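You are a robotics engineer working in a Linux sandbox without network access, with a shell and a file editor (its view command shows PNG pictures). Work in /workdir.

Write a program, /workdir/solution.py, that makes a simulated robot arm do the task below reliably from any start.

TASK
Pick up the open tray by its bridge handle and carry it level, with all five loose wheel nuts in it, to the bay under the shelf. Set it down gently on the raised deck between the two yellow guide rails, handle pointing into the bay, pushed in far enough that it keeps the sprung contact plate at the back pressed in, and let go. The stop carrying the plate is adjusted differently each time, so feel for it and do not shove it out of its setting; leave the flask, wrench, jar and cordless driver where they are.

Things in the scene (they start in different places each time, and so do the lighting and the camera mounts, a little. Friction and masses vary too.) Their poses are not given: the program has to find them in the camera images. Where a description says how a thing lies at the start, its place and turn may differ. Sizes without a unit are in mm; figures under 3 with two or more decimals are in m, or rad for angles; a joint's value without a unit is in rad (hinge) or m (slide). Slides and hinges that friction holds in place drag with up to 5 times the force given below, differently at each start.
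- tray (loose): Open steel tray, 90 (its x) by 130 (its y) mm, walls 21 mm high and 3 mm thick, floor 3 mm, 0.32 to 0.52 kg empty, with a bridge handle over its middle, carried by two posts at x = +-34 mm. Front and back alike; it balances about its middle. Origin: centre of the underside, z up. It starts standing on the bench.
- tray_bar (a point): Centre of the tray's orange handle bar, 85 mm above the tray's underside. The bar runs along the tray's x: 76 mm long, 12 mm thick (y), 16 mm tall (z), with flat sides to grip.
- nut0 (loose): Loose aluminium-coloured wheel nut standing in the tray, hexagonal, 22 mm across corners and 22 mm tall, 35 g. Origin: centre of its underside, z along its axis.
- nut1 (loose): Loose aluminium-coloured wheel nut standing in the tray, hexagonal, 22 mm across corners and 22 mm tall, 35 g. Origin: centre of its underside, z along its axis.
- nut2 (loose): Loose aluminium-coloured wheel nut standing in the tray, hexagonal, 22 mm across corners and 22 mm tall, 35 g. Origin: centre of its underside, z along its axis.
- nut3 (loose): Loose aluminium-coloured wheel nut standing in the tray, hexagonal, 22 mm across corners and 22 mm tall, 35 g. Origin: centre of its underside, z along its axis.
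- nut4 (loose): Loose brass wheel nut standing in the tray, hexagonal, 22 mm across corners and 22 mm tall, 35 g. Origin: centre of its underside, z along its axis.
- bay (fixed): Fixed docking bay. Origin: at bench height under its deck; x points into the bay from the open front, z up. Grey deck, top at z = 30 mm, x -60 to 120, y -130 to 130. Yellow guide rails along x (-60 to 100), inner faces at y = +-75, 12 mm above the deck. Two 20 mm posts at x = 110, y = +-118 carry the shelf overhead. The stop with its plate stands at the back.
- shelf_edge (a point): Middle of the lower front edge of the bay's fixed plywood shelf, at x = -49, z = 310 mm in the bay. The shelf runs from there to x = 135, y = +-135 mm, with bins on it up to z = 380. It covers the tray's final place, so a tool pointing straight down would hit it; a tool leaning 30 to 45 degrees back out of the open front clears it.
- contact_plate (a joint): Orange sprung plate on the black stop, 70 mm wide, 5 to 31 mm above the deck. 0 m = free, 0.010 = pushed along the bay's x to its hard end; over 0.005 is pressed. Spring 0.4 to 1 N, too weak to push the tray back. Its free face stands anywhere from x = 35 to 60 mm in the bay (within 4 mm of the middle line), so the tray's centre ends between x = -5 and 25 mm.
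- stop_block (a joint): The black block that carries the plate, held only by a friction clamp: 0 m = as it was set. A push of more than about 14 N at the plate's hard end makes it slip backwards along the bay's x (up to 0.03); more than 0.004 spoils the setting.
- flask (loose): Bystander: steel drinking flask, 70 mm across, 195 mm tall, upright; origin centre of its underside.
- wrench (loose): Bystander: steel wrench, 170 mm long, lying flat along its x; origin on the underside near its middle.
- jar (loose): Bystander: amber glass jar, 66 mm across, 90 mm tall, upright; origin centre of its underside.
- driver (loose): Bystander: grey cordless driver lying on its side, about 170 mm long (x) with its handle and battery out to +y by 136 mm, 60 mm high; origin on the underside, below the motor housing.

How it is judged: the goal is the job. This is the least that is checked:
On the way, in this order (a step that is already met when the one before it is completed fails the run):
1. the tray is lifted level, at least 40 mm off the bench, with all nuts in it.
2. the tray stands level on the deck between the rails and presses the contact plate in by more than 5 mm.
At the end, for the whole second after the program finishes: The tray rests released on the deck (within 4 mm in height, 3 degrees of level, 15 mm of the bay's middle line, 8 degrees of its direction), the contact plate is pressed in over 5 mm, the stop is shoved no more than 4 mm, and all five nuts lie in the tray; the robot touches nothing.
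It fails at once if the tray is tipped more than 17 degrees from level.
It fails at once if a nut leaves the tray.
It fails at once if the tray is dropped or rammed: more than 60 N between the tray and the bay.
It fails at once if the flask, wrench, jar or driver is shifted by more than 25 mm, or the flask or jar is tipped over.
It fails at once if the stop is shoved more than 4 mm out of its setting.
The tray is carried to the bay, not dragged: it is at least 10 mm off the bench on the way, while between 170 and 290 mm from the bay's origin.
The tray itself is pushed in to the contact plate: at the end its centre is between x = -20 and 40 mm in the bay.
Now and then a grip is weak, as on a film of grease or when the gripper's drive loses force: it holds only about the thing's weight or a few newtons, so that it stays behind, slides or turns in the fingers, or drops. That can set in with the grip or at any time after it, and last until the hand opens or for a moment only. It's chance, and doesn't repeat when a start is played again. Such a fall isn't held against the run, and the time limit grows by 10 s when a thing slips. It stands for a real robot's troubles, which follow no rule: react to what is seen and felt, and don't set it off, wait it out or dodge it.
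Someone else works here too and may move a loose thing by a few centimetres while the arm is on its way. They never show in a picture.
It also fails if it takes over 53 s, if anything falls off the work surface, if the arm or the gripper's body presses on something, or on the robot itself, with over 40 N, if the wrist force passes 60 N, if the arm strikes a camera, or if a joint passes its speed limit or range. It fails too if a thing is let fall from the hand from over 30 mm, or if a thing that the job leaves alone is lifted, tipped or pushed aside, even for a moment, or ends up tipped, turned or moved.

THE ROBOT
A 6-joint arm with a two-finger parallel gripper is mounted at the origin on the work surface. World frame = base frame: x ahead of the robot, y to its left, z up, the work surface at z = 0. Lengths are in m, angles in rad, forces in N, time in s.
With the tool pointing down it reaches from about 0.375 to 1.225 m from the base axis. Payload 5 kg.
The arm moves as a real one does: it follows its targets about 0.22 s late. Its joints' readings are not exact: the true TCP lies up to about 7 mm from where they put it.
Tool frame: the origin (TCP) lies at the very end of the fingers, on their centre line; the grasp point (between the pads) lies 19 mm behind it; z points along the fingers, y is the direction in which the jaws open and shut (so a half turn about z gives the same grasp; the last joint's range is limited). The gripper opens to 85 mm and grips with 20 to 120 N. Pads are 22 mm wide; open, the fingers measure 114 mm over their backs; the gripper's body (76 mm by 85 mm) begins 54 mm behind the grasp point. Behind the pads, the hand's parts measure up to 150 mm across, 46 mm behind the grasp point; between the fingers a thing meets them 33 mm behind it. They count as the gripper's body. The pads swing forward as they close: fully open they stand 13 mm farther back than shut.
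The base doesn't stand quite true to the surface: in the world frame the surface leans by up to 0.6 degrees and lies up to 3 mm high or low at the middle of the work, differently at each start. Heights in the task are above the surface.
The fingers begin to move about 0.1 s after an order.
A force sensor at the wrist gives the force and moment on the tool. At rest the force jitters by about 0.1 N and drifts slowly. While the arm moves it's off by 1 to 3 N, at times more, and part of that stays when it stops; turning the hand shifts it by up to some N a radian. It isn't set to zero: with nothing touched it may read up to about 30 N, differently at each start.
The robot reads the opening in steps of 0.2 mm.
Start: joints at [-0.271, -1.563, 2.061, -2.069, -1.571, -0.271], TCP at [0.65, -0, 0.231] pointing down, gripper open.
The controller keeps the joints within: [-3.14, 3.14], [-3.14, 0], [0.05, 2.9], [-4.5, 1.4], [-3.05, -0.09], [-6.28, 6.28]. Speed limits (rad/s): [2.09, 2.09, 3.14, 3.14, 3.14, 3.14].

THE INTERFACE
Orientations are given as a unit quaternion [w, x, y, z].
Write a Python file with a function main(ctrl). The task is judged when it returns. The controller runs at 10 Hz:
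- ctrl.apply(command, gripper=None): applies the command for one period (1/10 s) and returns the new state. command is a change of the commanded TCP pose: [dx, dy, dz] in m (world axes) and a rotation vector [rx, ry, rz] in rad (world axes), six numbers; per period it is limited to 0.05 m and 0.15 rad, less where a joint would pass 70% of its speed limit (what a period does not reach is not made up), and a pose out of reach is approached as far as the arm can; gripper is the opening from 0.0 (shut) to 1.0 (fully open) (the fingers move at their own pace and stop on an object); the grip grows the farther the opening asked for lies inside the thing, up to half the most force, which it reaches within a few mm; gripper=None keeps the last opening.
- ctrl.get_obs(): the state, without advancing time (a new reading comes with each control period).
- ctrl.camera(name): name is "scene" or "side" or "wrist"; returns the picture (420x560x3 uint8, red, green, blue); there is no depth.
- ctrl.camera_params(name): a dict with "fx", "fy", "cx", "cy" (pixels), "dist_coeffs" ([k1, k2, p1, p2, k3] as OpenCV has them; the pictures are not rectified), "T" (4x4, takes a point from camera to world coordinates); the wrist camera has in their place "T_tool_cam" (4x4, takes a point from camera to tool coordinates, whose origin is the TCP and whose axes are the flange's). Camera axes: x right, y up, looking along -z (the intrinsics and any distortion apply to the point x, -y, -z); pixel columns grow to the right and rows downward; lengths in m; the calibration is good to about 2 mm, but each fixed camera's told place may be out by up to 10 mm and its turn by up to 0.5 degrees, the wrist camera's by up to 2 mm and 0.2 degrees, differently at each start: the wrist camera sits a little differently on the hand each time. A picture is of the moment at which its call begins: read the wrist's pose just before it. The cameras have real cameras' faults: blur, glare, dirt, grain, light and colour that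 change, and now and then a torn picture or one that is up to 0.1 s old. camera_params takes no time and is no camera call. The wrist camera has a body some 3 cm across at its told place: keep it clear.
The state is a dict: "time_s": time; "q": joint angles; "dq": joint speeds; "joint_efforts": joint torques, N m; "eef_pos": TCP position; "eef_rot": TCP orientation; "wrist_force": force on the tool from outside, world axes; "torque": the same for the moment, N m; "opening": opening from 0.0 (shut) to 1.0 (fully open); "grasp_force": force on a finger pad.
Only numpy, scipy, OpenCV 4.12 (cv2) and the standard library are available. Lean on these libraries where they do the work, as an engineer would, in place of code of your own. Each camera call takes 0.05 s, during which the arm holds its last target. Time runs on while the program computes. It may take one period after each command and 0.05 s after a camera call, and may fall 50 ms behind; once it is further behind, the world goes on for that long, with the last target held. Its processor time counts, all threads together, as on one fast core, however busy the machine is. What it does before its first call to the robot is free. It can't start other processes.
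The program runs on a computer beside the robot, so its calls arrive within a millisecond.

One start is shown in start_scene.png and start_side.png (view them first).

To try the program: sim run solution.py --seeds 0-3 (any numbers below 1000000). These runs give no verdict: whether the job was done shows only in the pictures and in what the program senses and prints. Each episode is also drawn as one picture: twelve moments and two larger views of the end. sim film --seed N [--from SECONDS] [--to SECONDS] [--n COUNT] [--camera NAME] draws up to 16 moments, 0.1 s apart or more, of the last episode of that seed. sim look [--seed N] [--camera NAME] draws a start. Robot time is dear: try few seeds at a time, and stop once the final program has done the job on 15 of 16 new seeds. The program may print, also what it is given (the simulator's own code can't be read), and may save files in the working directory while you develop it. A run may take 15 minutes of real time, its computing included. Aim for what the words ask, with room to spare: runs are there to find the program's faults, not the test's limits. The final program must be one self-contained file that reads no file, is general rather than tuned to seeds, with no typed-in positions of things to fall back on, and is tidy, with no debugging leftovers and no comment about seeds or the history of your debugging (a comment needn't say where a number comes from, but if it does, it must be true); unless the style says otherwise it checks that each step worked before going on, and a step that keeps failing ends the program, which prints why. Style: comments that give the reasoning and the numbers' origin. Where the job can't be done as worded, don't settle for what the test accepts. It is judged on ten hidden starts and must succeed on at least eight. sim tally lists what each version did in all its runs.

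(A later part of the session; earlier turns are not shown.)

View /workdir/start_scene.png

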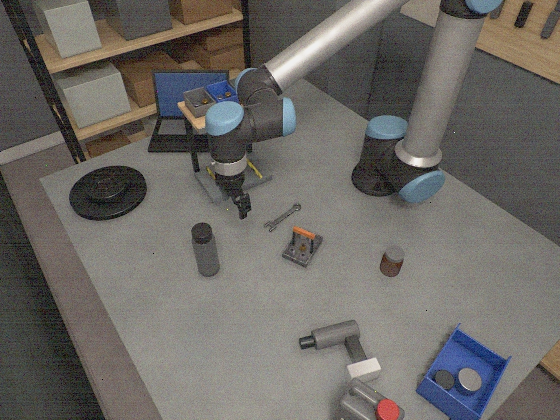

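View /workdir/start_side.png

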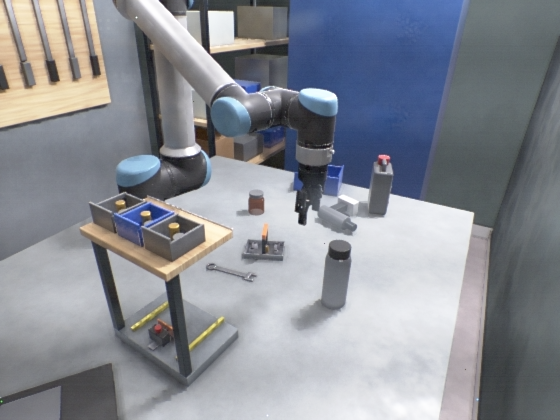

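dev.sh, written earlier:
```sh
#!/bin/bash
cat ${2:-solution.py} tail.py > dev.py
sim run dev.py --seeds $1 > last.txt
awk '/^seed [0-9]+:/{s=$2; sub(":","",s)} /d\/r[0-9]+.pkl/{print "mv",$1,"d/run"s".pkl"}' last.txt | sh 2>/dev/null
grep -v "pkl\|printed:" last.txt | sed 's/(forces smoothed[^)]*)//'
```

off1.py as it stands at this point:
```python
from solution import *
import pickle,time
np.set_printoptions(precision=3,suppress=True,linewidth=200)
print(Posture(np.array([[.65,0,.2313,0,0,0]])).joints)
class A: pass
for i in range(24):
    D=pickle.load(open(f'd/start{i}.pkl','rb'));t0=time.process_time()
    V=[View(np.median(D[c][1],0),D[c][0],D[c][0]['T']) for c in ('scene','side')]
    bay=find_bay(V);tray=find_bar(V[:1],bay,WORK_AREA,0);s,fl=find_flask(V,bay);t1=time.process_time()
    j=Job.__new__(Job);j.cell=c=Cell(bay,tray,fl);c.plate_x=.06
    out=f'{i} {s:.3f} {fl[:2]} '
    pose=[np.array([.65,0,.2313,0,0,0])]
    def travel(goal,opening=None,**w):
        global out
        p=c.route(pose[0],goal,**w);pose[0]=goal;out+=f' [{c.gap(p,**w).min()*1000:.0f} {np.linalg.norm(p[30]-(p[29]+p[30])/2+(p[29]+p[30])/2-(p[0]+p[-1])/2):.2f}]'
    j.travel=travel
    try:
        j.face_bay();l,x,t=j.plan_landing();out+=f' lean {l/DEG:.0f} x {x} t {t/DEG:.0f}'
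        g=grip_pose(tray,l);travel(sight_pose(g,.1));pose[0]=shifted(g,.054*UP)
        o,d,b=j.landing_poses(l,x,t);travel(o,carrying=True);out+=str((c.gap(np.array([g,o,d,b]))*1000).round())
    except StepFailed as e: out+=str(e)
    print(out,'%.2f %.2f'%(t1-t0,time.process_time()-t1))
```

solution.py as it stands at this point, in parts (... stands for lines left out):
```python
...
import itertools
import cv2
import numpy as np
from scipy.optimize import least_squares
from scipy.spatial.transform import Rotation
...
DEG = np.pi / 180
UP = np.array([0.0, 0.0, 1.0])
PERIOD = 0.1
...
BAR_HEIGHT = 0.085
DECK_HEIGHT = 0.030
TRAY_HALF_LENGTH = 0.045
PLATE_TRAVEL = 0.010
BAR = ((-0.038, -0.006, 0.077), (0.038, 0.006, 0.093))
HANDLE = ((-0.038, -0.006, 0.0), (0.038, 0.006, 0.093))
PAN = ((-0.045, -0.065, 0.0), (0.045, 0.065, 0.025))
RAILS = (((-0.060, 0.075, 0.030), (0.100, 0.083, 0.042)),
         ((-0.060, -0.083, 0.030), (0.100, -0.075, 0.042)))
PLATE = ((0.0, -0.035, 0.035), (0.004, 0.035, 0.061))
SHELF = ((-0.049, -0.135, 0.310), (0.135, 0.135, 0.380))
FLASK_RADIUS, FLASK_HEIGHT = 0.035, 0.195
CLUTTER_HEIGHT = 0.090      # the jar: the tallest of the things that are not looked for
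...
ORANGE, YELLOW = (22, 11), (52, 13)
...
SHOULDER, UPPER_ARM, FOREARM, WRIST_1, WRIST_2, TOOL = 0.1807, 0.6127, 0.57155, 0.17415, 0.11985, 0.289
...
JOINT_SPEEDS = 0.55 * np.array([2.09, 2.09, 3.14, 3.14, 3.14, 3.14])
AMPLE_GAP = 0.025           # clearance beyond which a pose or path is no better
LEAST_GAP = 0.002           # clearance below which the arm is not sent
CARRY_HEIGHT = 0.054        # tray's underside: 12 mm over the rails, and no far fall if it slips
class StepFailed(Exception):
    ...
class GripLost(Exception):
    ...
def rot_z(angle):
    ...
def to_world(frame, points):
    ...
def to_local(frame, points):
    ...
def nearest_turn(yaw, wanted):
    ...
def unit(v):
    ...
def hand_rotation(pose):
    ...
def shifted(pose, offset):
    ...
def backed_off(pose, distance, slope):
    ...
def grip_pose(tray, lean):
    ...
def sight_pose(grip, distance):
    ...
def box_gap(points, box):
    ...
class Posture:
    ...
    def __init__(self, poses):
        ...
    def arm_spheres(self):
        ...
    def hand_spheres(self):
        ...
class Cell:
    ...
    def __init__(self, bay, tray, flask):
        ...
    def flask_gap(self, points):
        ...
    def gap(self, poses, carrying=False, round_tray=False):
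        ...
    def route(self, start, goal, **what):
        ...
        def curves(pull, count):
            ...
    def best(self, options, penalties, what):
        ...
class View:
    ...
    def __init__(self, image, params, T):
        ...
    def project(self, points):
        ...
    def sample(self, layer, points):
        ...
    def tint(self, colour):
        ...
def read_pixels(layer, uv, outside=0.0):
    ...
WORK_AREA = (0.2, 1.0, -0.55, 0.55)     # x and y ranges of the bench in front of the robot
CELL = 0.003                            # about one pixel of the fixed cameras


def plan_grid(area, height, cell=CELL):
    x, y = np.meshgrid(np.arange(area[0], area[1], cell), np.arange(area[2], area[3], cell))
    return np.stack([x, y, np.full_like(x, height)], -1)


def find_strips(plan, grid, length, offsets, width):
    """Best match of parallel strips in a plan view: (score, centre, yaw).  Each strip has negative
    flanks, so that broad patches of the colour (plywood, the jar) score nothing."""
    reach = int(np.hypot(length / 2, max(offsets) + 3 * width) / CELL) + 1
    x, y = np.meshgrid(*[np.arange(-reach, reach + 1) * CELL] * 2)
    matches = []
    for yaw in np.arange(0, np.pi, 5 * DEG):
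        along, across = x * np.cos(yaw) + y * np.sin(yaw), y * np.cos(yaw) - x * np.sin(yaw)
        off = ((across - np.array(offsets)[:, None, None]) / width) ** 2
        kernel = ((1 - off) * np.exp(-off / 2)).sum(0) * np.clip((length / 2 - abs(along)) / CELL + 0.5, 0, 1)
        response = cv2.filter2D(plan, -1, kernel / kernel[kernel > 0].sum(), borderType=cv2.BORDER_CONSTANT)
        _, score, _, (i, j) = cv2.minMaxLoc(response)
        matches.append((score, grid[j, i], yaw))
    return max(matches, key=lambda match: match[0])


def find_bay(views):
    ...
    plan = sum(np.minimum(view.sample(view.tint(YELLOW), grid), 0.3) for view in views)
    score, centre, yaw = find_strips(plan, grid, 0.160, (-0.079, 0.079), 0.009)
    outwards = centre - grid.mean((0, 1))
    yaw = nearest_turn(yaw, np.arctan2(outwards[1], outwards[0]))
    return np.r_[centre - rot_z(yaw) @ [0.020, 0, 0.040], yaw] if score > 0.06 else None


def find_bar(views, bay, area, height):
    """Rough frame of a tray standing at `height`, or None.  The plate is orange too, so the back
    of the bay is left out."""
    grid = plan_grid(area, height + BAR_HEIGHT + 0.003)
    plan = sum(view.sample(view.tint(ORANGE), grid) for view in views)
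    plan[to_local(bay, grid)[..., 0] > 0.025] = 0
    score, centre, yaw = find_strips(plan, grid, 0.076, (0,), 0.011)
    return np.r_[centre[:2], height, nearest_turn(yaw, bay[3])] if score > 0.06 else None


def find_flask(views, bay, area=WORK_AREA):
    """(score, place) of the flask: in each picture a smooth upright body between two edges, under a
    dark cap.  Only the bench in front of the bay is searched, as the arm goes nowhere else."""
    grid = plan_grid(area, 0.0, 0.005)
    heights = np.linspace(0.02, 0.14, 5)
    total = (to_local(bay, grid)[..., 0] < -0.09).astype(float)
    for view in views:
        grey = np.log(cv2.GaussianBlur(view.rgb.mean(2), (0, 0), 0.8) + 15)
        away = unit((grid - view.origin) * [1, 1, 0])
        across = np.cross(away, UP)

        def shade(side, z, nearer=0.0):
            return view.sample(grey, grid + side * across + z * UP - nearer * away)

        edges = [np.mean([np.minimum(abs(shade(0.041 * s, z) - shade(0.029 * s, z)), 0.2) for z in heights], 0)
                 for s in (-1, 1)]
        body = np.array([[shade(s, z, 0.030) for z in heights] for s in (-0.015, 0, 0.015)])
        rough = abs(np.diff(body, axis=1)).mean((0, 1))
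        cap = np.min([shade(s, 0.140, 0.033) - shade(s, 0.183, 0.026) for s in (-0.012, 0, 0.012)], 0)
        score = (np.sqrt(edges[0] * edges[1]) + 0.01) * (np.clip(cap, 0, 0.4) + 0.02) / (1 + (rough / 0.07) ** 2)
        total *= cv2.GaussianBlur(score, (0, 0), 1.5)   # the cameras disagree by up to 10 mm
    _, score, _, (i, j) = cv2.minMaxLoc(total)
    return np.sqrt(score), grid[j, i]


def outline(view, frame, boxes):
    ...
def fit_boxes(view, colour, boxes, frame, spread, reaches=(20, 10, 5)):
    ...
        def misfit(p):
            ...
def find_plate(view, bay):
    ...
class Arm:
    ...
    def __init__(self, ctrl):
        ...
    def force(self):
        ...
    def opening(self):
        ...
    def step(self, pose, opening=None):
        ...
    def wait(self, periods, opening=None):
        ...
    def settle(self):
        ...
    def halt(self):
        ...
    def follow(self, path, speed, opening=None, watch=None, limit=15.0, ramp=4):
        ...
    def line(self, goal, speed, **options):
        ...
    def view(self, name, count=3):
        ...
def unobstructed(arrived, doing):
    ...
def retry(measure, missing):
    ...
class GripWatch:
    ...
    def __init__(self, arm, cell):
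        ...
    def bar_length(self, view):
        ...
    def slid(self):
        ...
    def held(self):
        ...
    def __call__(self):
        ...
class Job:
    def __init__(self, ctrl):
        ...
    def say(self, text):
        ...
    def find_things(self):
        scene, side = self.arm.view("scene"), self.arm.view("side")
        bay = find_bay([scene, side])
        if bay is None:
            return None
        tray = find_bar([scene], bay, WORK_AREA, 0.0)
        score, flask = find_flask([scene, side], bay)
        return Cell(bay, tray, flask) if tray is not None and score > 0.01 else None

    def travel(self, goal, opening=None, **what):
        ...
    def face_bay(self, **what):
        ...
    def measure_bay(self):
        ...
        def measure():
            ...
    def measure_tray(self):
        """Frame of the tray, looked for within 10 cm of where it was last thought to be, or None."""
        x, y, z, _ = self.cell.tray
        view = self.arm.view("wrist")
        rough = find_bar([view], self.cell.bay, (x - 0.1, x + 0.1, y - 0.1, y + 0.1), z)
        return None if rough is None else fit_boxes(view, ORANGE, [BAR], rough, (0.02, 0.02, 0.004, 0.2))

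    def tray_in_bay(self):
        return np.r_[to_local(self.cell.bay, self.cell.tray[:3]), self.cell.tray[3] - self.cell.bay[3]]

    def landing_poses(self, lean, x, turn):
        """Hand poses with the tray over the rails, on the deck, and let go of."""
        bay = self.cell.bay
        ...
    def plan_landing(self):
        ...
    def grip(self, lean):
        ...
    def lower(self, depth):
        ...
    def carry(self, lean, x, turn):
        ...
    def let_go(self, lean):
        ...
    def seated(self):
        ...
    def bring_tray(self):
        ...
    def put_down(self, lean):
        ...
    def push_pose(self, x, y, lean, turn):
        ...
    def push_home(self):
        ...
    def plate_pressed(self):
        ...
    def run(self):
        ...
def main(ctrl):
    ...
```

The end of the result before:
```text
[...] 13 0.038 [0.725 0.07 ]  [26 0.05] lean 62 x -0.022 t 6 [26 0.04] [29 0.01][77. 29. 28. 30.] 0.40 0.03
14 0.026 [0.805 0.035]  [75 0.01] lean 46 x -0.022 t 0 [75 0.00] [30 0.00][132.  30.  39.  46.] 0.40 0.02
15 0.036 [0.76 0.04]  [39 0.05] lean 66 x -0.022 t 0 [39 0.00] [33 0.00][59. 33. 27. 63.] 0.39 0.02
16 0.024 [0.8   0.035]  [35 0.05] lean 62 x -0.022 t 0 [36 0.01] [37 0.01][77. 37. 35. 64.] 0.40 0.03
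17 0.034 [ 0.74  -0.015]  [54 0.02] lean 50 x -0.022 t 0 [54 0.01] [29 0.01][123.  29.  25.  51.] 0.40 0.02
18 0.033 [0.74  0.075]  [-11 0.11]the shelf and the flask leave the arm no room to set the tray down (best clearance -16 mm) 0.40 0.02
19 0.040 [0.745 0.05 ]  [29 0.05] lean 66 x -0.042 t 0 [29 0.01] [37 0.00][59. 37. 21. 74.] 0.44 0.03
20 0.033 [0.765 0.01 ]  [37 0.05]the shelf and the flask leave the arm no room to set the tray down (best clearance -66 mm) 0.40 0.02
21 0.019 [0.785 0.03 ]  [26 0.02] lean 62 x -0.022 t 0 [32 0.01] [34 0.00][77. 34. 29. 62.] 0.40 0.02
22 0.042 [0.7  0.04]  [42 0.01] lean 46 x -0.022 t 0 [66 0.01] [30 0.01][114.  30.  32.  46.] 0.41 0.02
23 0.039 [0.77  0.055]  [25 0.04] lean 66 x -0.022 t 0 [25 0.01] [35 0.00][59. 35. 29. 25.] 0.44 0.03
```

```bash
cd /workdir; python3 - <<'E'
s=open('solution.py').read()
def rep(a,b):
    global s
    assert s.count(a)==1,a
    s=s.replace(a,b)
rep('def find_strips(plan, grid, length, offsets, width):','def find_strips(plan, grid, length, offsets, width, yaws=np.arange(0, 180, 5) * DEG):')
rep('for yaw in np.arange(0, np.pi, 5 * DEG):','for yaw in yaws:')
a=s.index('def find_bar');b=s.index('def find_flask')
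s=s[:a]+'''def find_tray(view, bay):
    """Rough frame of the tray on the bench, or None.  The bay is left out, as its plate is orange too."""
    grid = plan_grid(WORK_AREA, BAR_HEIGHT + 0.003)
    plan = view.sample(view.tint(ORANGE), grid)
    plan[to_local(bay, grid)[..., 0] > -0.060] = 0
    score, centre, yaw = find_strips(plan, grid, 0.076, (0,), 0.011)
    return np.r_[centre[:2], bay[2], nearest_turn(yaw, bay[3])] if score > 0.05 else None


def refind_tray(view, last):
    """Frame of the tray, within 10 cm and 45 degrees of its last known one, or None."""
    x, y, z, yaw = last
    grid = plan_grid((x - 0.1, x + 0.1, y - 0.1, y + 0.1), z + BAR_HEIGHT + 0.006)
    score, centre, yaw = find_strips(view.sample(view.tint(ORANGE), grid), grid, 0.076, (0,), 0.009,
                                     yaw + np.arange(-45, 46, 5) * DEG)
    return fit_boxes(view, ORANGE, [BAR], np.r_[centre[:2], z, yaw], (0.02, 0.02, 0.004, 0.2)) if score > 0.04 else None


'''+s[b:]
rep('find_bar([scene], bay, WORK_AREA, 0.0)','find_tray(scene, bay)')
a=s.index('        """Frame of the tray, looked');b=s.index('    def tray_in_bay')
s=s[:a]+'        return refind_tray(self.arm.view("wrist"), self.cell.tray)\n\n'+s[b:]
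open('solution.py','w').write(s)
E
sed -i 's/find_bar(V\[:1\],bay,WORK_AREA,0)/find_tray(V[0],bay)/' off1.py; OMP_NUM_THREADS=1 python3 off1.py | grep -E "^(8|20) "; ./dev.sh 1
```

```text
8 0.029 [ 0.77 -0.01]  [36 0.04] lean 50 x -0.022 t 0 [54 0.00] [32 0.00][107.  32.  32.  51.] 0.43 0.03
20 0.033 [0.765 0.01 ]  [37 0.05] lean 62 x -0.022 t 0 [37 0.00] [39 0.00][77. 39. 37. 40.] 0.42 0.03
seed 1: stopped at 10.01 s: the arm or the gripper's body pressed on something with over 40 N (gripper body/arm wrist3 on tray_c7) (10.01 s, 0.41 s of it while the program computed)
  peaks : {'wrist_N': 42.56, 'joint_speed': 0.4}
          gap look into the bay [56.]
      2.9 s  bay measured, plate at x = 56.4 mm
          gap set the tray down [145. 220.  26.  25.  44.]
      2.9 s  lean 46 deg, landing at x = -22 mm, turned 0 deg
seed 1 drawn, picture: /workdir/pics/film_27_1.png
1 run
```

```bash
cd /workdir; cat > show.py <<'E'
import sys,pickle;from solution import *
np.set_printoptions(precision=4,suppress=True,linewidth=200)
T=[]
for sd in sys.argv[1:]:
  steps,pics,fits,cell=pickle.load(open(f'd/run{sd}.pkl','rb'));used={}
  for t,k,col,boxes,fr,sp,a,r in fits:
    print(sd,round(t,1),len(boxes),col,fr,r);used.setdefault(k,[]).append((boxes,fr,r))
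  for k,L in used.items():
    t,name,n,im,p,M=pics[k];v=View(im,p,M);im=im[:,:,::-1].copy()
    for boxes,fr,r in L:
        f=fr if r is None else r
        for u in v.project(to_world(f,outline(v,f,boxes)[0])): cv2.circle(im,tuple((u*16).astype(int)),12,(0,0,255) if r is None else (0,255,0),-1,cv2.LINE_AA,4)
    cv2.putText(im,f'{sd} {t:.1f}',(5,20),0,.7,(255,0,255),2);T.append(im)
while len(T)%4:T.append(T[0]*0)
cv2.imwrite('m0.png',np.vstack([np.hstack(T[i:i+4]) for i in range(0,len(T),4)]))
E
python3 show.py 1
```

View /workdir/pics/film_27_1.png

View /workdir/m0.png

```text
1 3.1 2 (52, 13) [ 0.4777 -0.2481  0.     -1.6581] [ 0.4738 -0.2584  0.008  -1.6453]
1 3.1 1 (22, 11) [ 0.4694 -0.3172  0.008  -1.6453] [ 0.4708 -0.3147  0.008  -1.6453]
1 5.0 1 (22, 11) [ 0.448   0.175   0.008  -1.5708] [ 0.4478  0.1741  0.0016 -1.5324]
1 6.2 1 (22, 11) [ 0.4468  0.1731  0.0016 -1.5324] [ 0.4479  0.1712 -0.0032 -1.5318]
1 7.5 1 (22, 11) [ 0.4469  0.1672 -0.0032 -1.5318] [ 0.4489  0.1653 -0.0121 -1.5431]
1 8.4 1 (22, 11) [ 0.4479  0.1643 -0.0121 -1.5431] [ 0.4503  0.1581 -0.0243 -1.5388]
1 9.8 1 (22, 11) [ 0.4493  0.1541 -0.0243 -1.5388] [ 0.4517  0.152  -0.0341 -1.5501]
```

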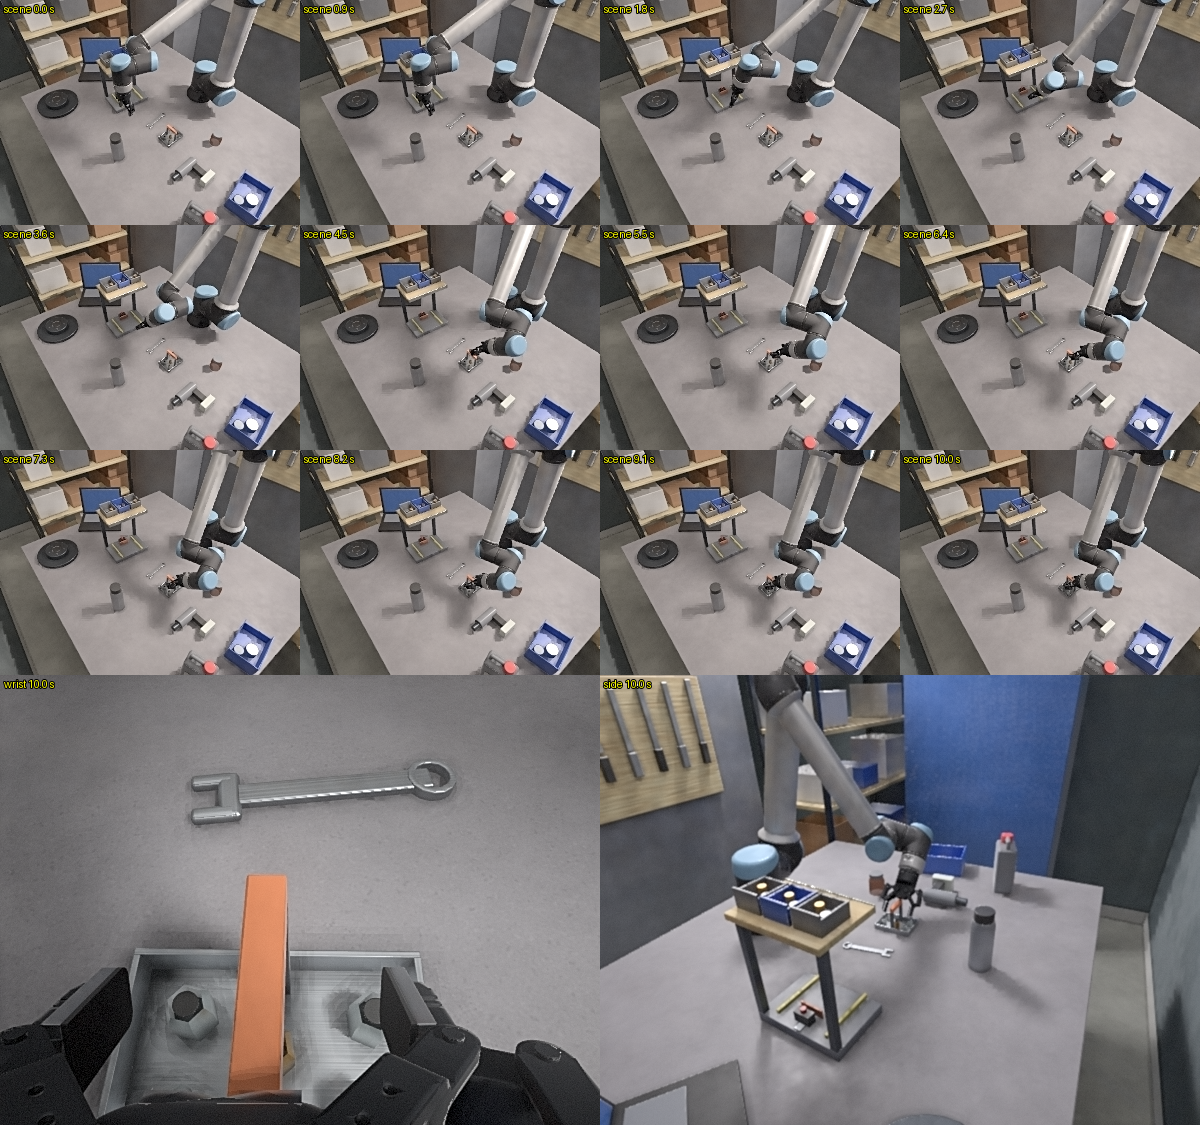

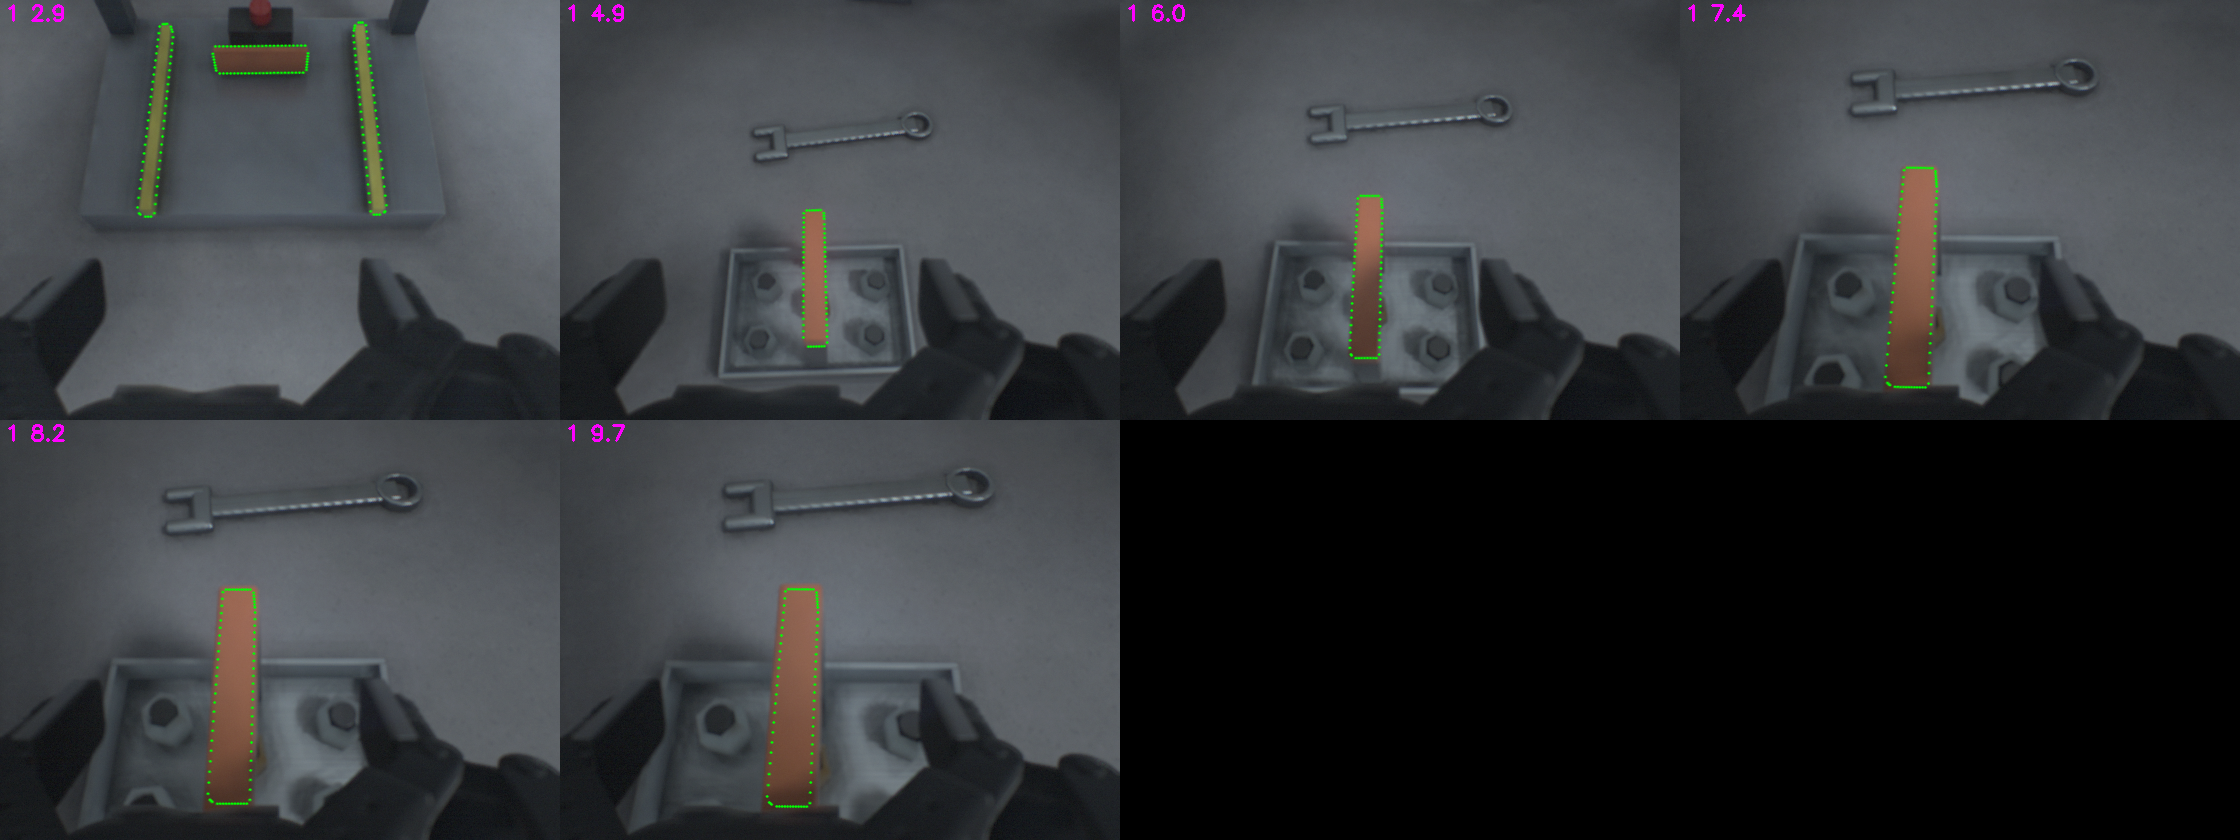

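```bash
cd /workdir; cat > off2.py <<'E'
import sys,pickle,solution as S;from solution import *
np.set_printoptions(precision=4,suppress=True,linewidth=200)
steps,pics,fits,cell=pickle.load(open(f'd/run{sys.argv[1]}.pkl','rb'))
ls=S.least_squares
def spy(*a,**k):
    r=ls(*a,**k);spy.r=r;return r
S.least_squares=spy
t0=View.tint
def lin(self,c):
    grey = np.median(self.rgb[::8, ::8].reshape(-1, 3), axis=0) + 5
    b=self.rgb*(grey.mean()/grey);b=cv2.GaussianBlur(b,(0,0),.7)
    return ((b[...,0]-b[...,2]) if c==ORANGE else (b[...,0]+b[...,1])/2-b[...,2]).astype('f4')/150
for name,f in (('sat',t0),('lin',lin)):
  View.tint=f
  for t,k,col,boxes,fr,sp,a,r in fits[:4]:
    _,_,n,im,p,M=pics[k];v=View(im,p,M)
    for w in ((.006,.008,.010,.012) if len(boxes)==2 else (0,)):
        if w:boxes=(((-0.060, 0.075, 0.030), (0.100, 0.075+w, 0.042)),((-0.060, -0.075-w, 0.030), (0.100, -0.075, 0.042)))
        q=fit_boxes(v,col,boxes,r,np.array(sp)*5,(6,4,4));print(name,round(t,1),w,q,'bias %.2f rms %.2f'%(spy.r.x[4],np.median(abs(spy.r.fun[:-5]))))
A=cv2.resize(pics[2][3][:240,120:400,::-1],None,fx=4,fy=4,interpolation=cv2.INTER_CUBIC)
B=cv2.resize(pics[4][3][160:400,140:350,::-1],None,fx=4,fy=4,interpolation=cv2.INTER_CUBIC)
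cv2.imwrite('m0.png',cv2.convertScaleAbs(np.hstack([A,B]),alpha=1.6))
E
python3 off2.py 1
```

View /workdir/m0.png

```text
sat 3.1 0.006 [ 0.4736 -0.2575  0.0114 -1.6437] bias 0.18 rms 0.50
sat 3.1 0.008 [ 0.4738 -0.2584  0.008  -1.6454] bias -1.05 rms 0.14
sat 3.1 0.01 [ 0.4737 -0.2601  0.0047 -1.6434] bias -1.92 rms 0.72
sat 3.1 0.012 [ 0.4736 -0.2615  0.0005 -1.645 ] bias -2.84 rms 0.70
sat 3.1 0 [ 0.4707 -0.3147  0.008  -1.6454] bias -0.02 rms 0.13
sat 5.0 0 [ 0.4478  0.1739  0.0008 -1.5317] bias 0.29 rms 0.26
sat 6.2 0 [ 0.4482  0.1704 -0.0051 -1.5373] bias 0.29 rms 0.35
lin 3.1 0.006 [ 0.4739 -0.2567  0.0126 -1.6446] bias -0.69 rms 0.44
lin 3.1 0.008 [ 0.474  -0.2576  0.0093 -1.6446] bias -1.92 rms 0.12
lin 3.1 0.01 [ 0.4739 -0.2599  0.0062 -1.6447] bias -2.98 rms 0.19
lin 3.1 0.012 [ 0.474  -0.2608  0.003  -1.6439] bias -3.88 rms 0.27
lin 3.1 0 [ 0.4707 -0.3148  0.008  -1.6454] bias -0.02 rms 0.11
lin 5.0 0 [ 0.4478  0.1741  0.0015 -1.531 ] bias 0.10 rms 0.04
lin 6.2 0 [ 0.4481  0.1707 -0.0044 -1.538 ] bias 0.12 rms 0.08
```

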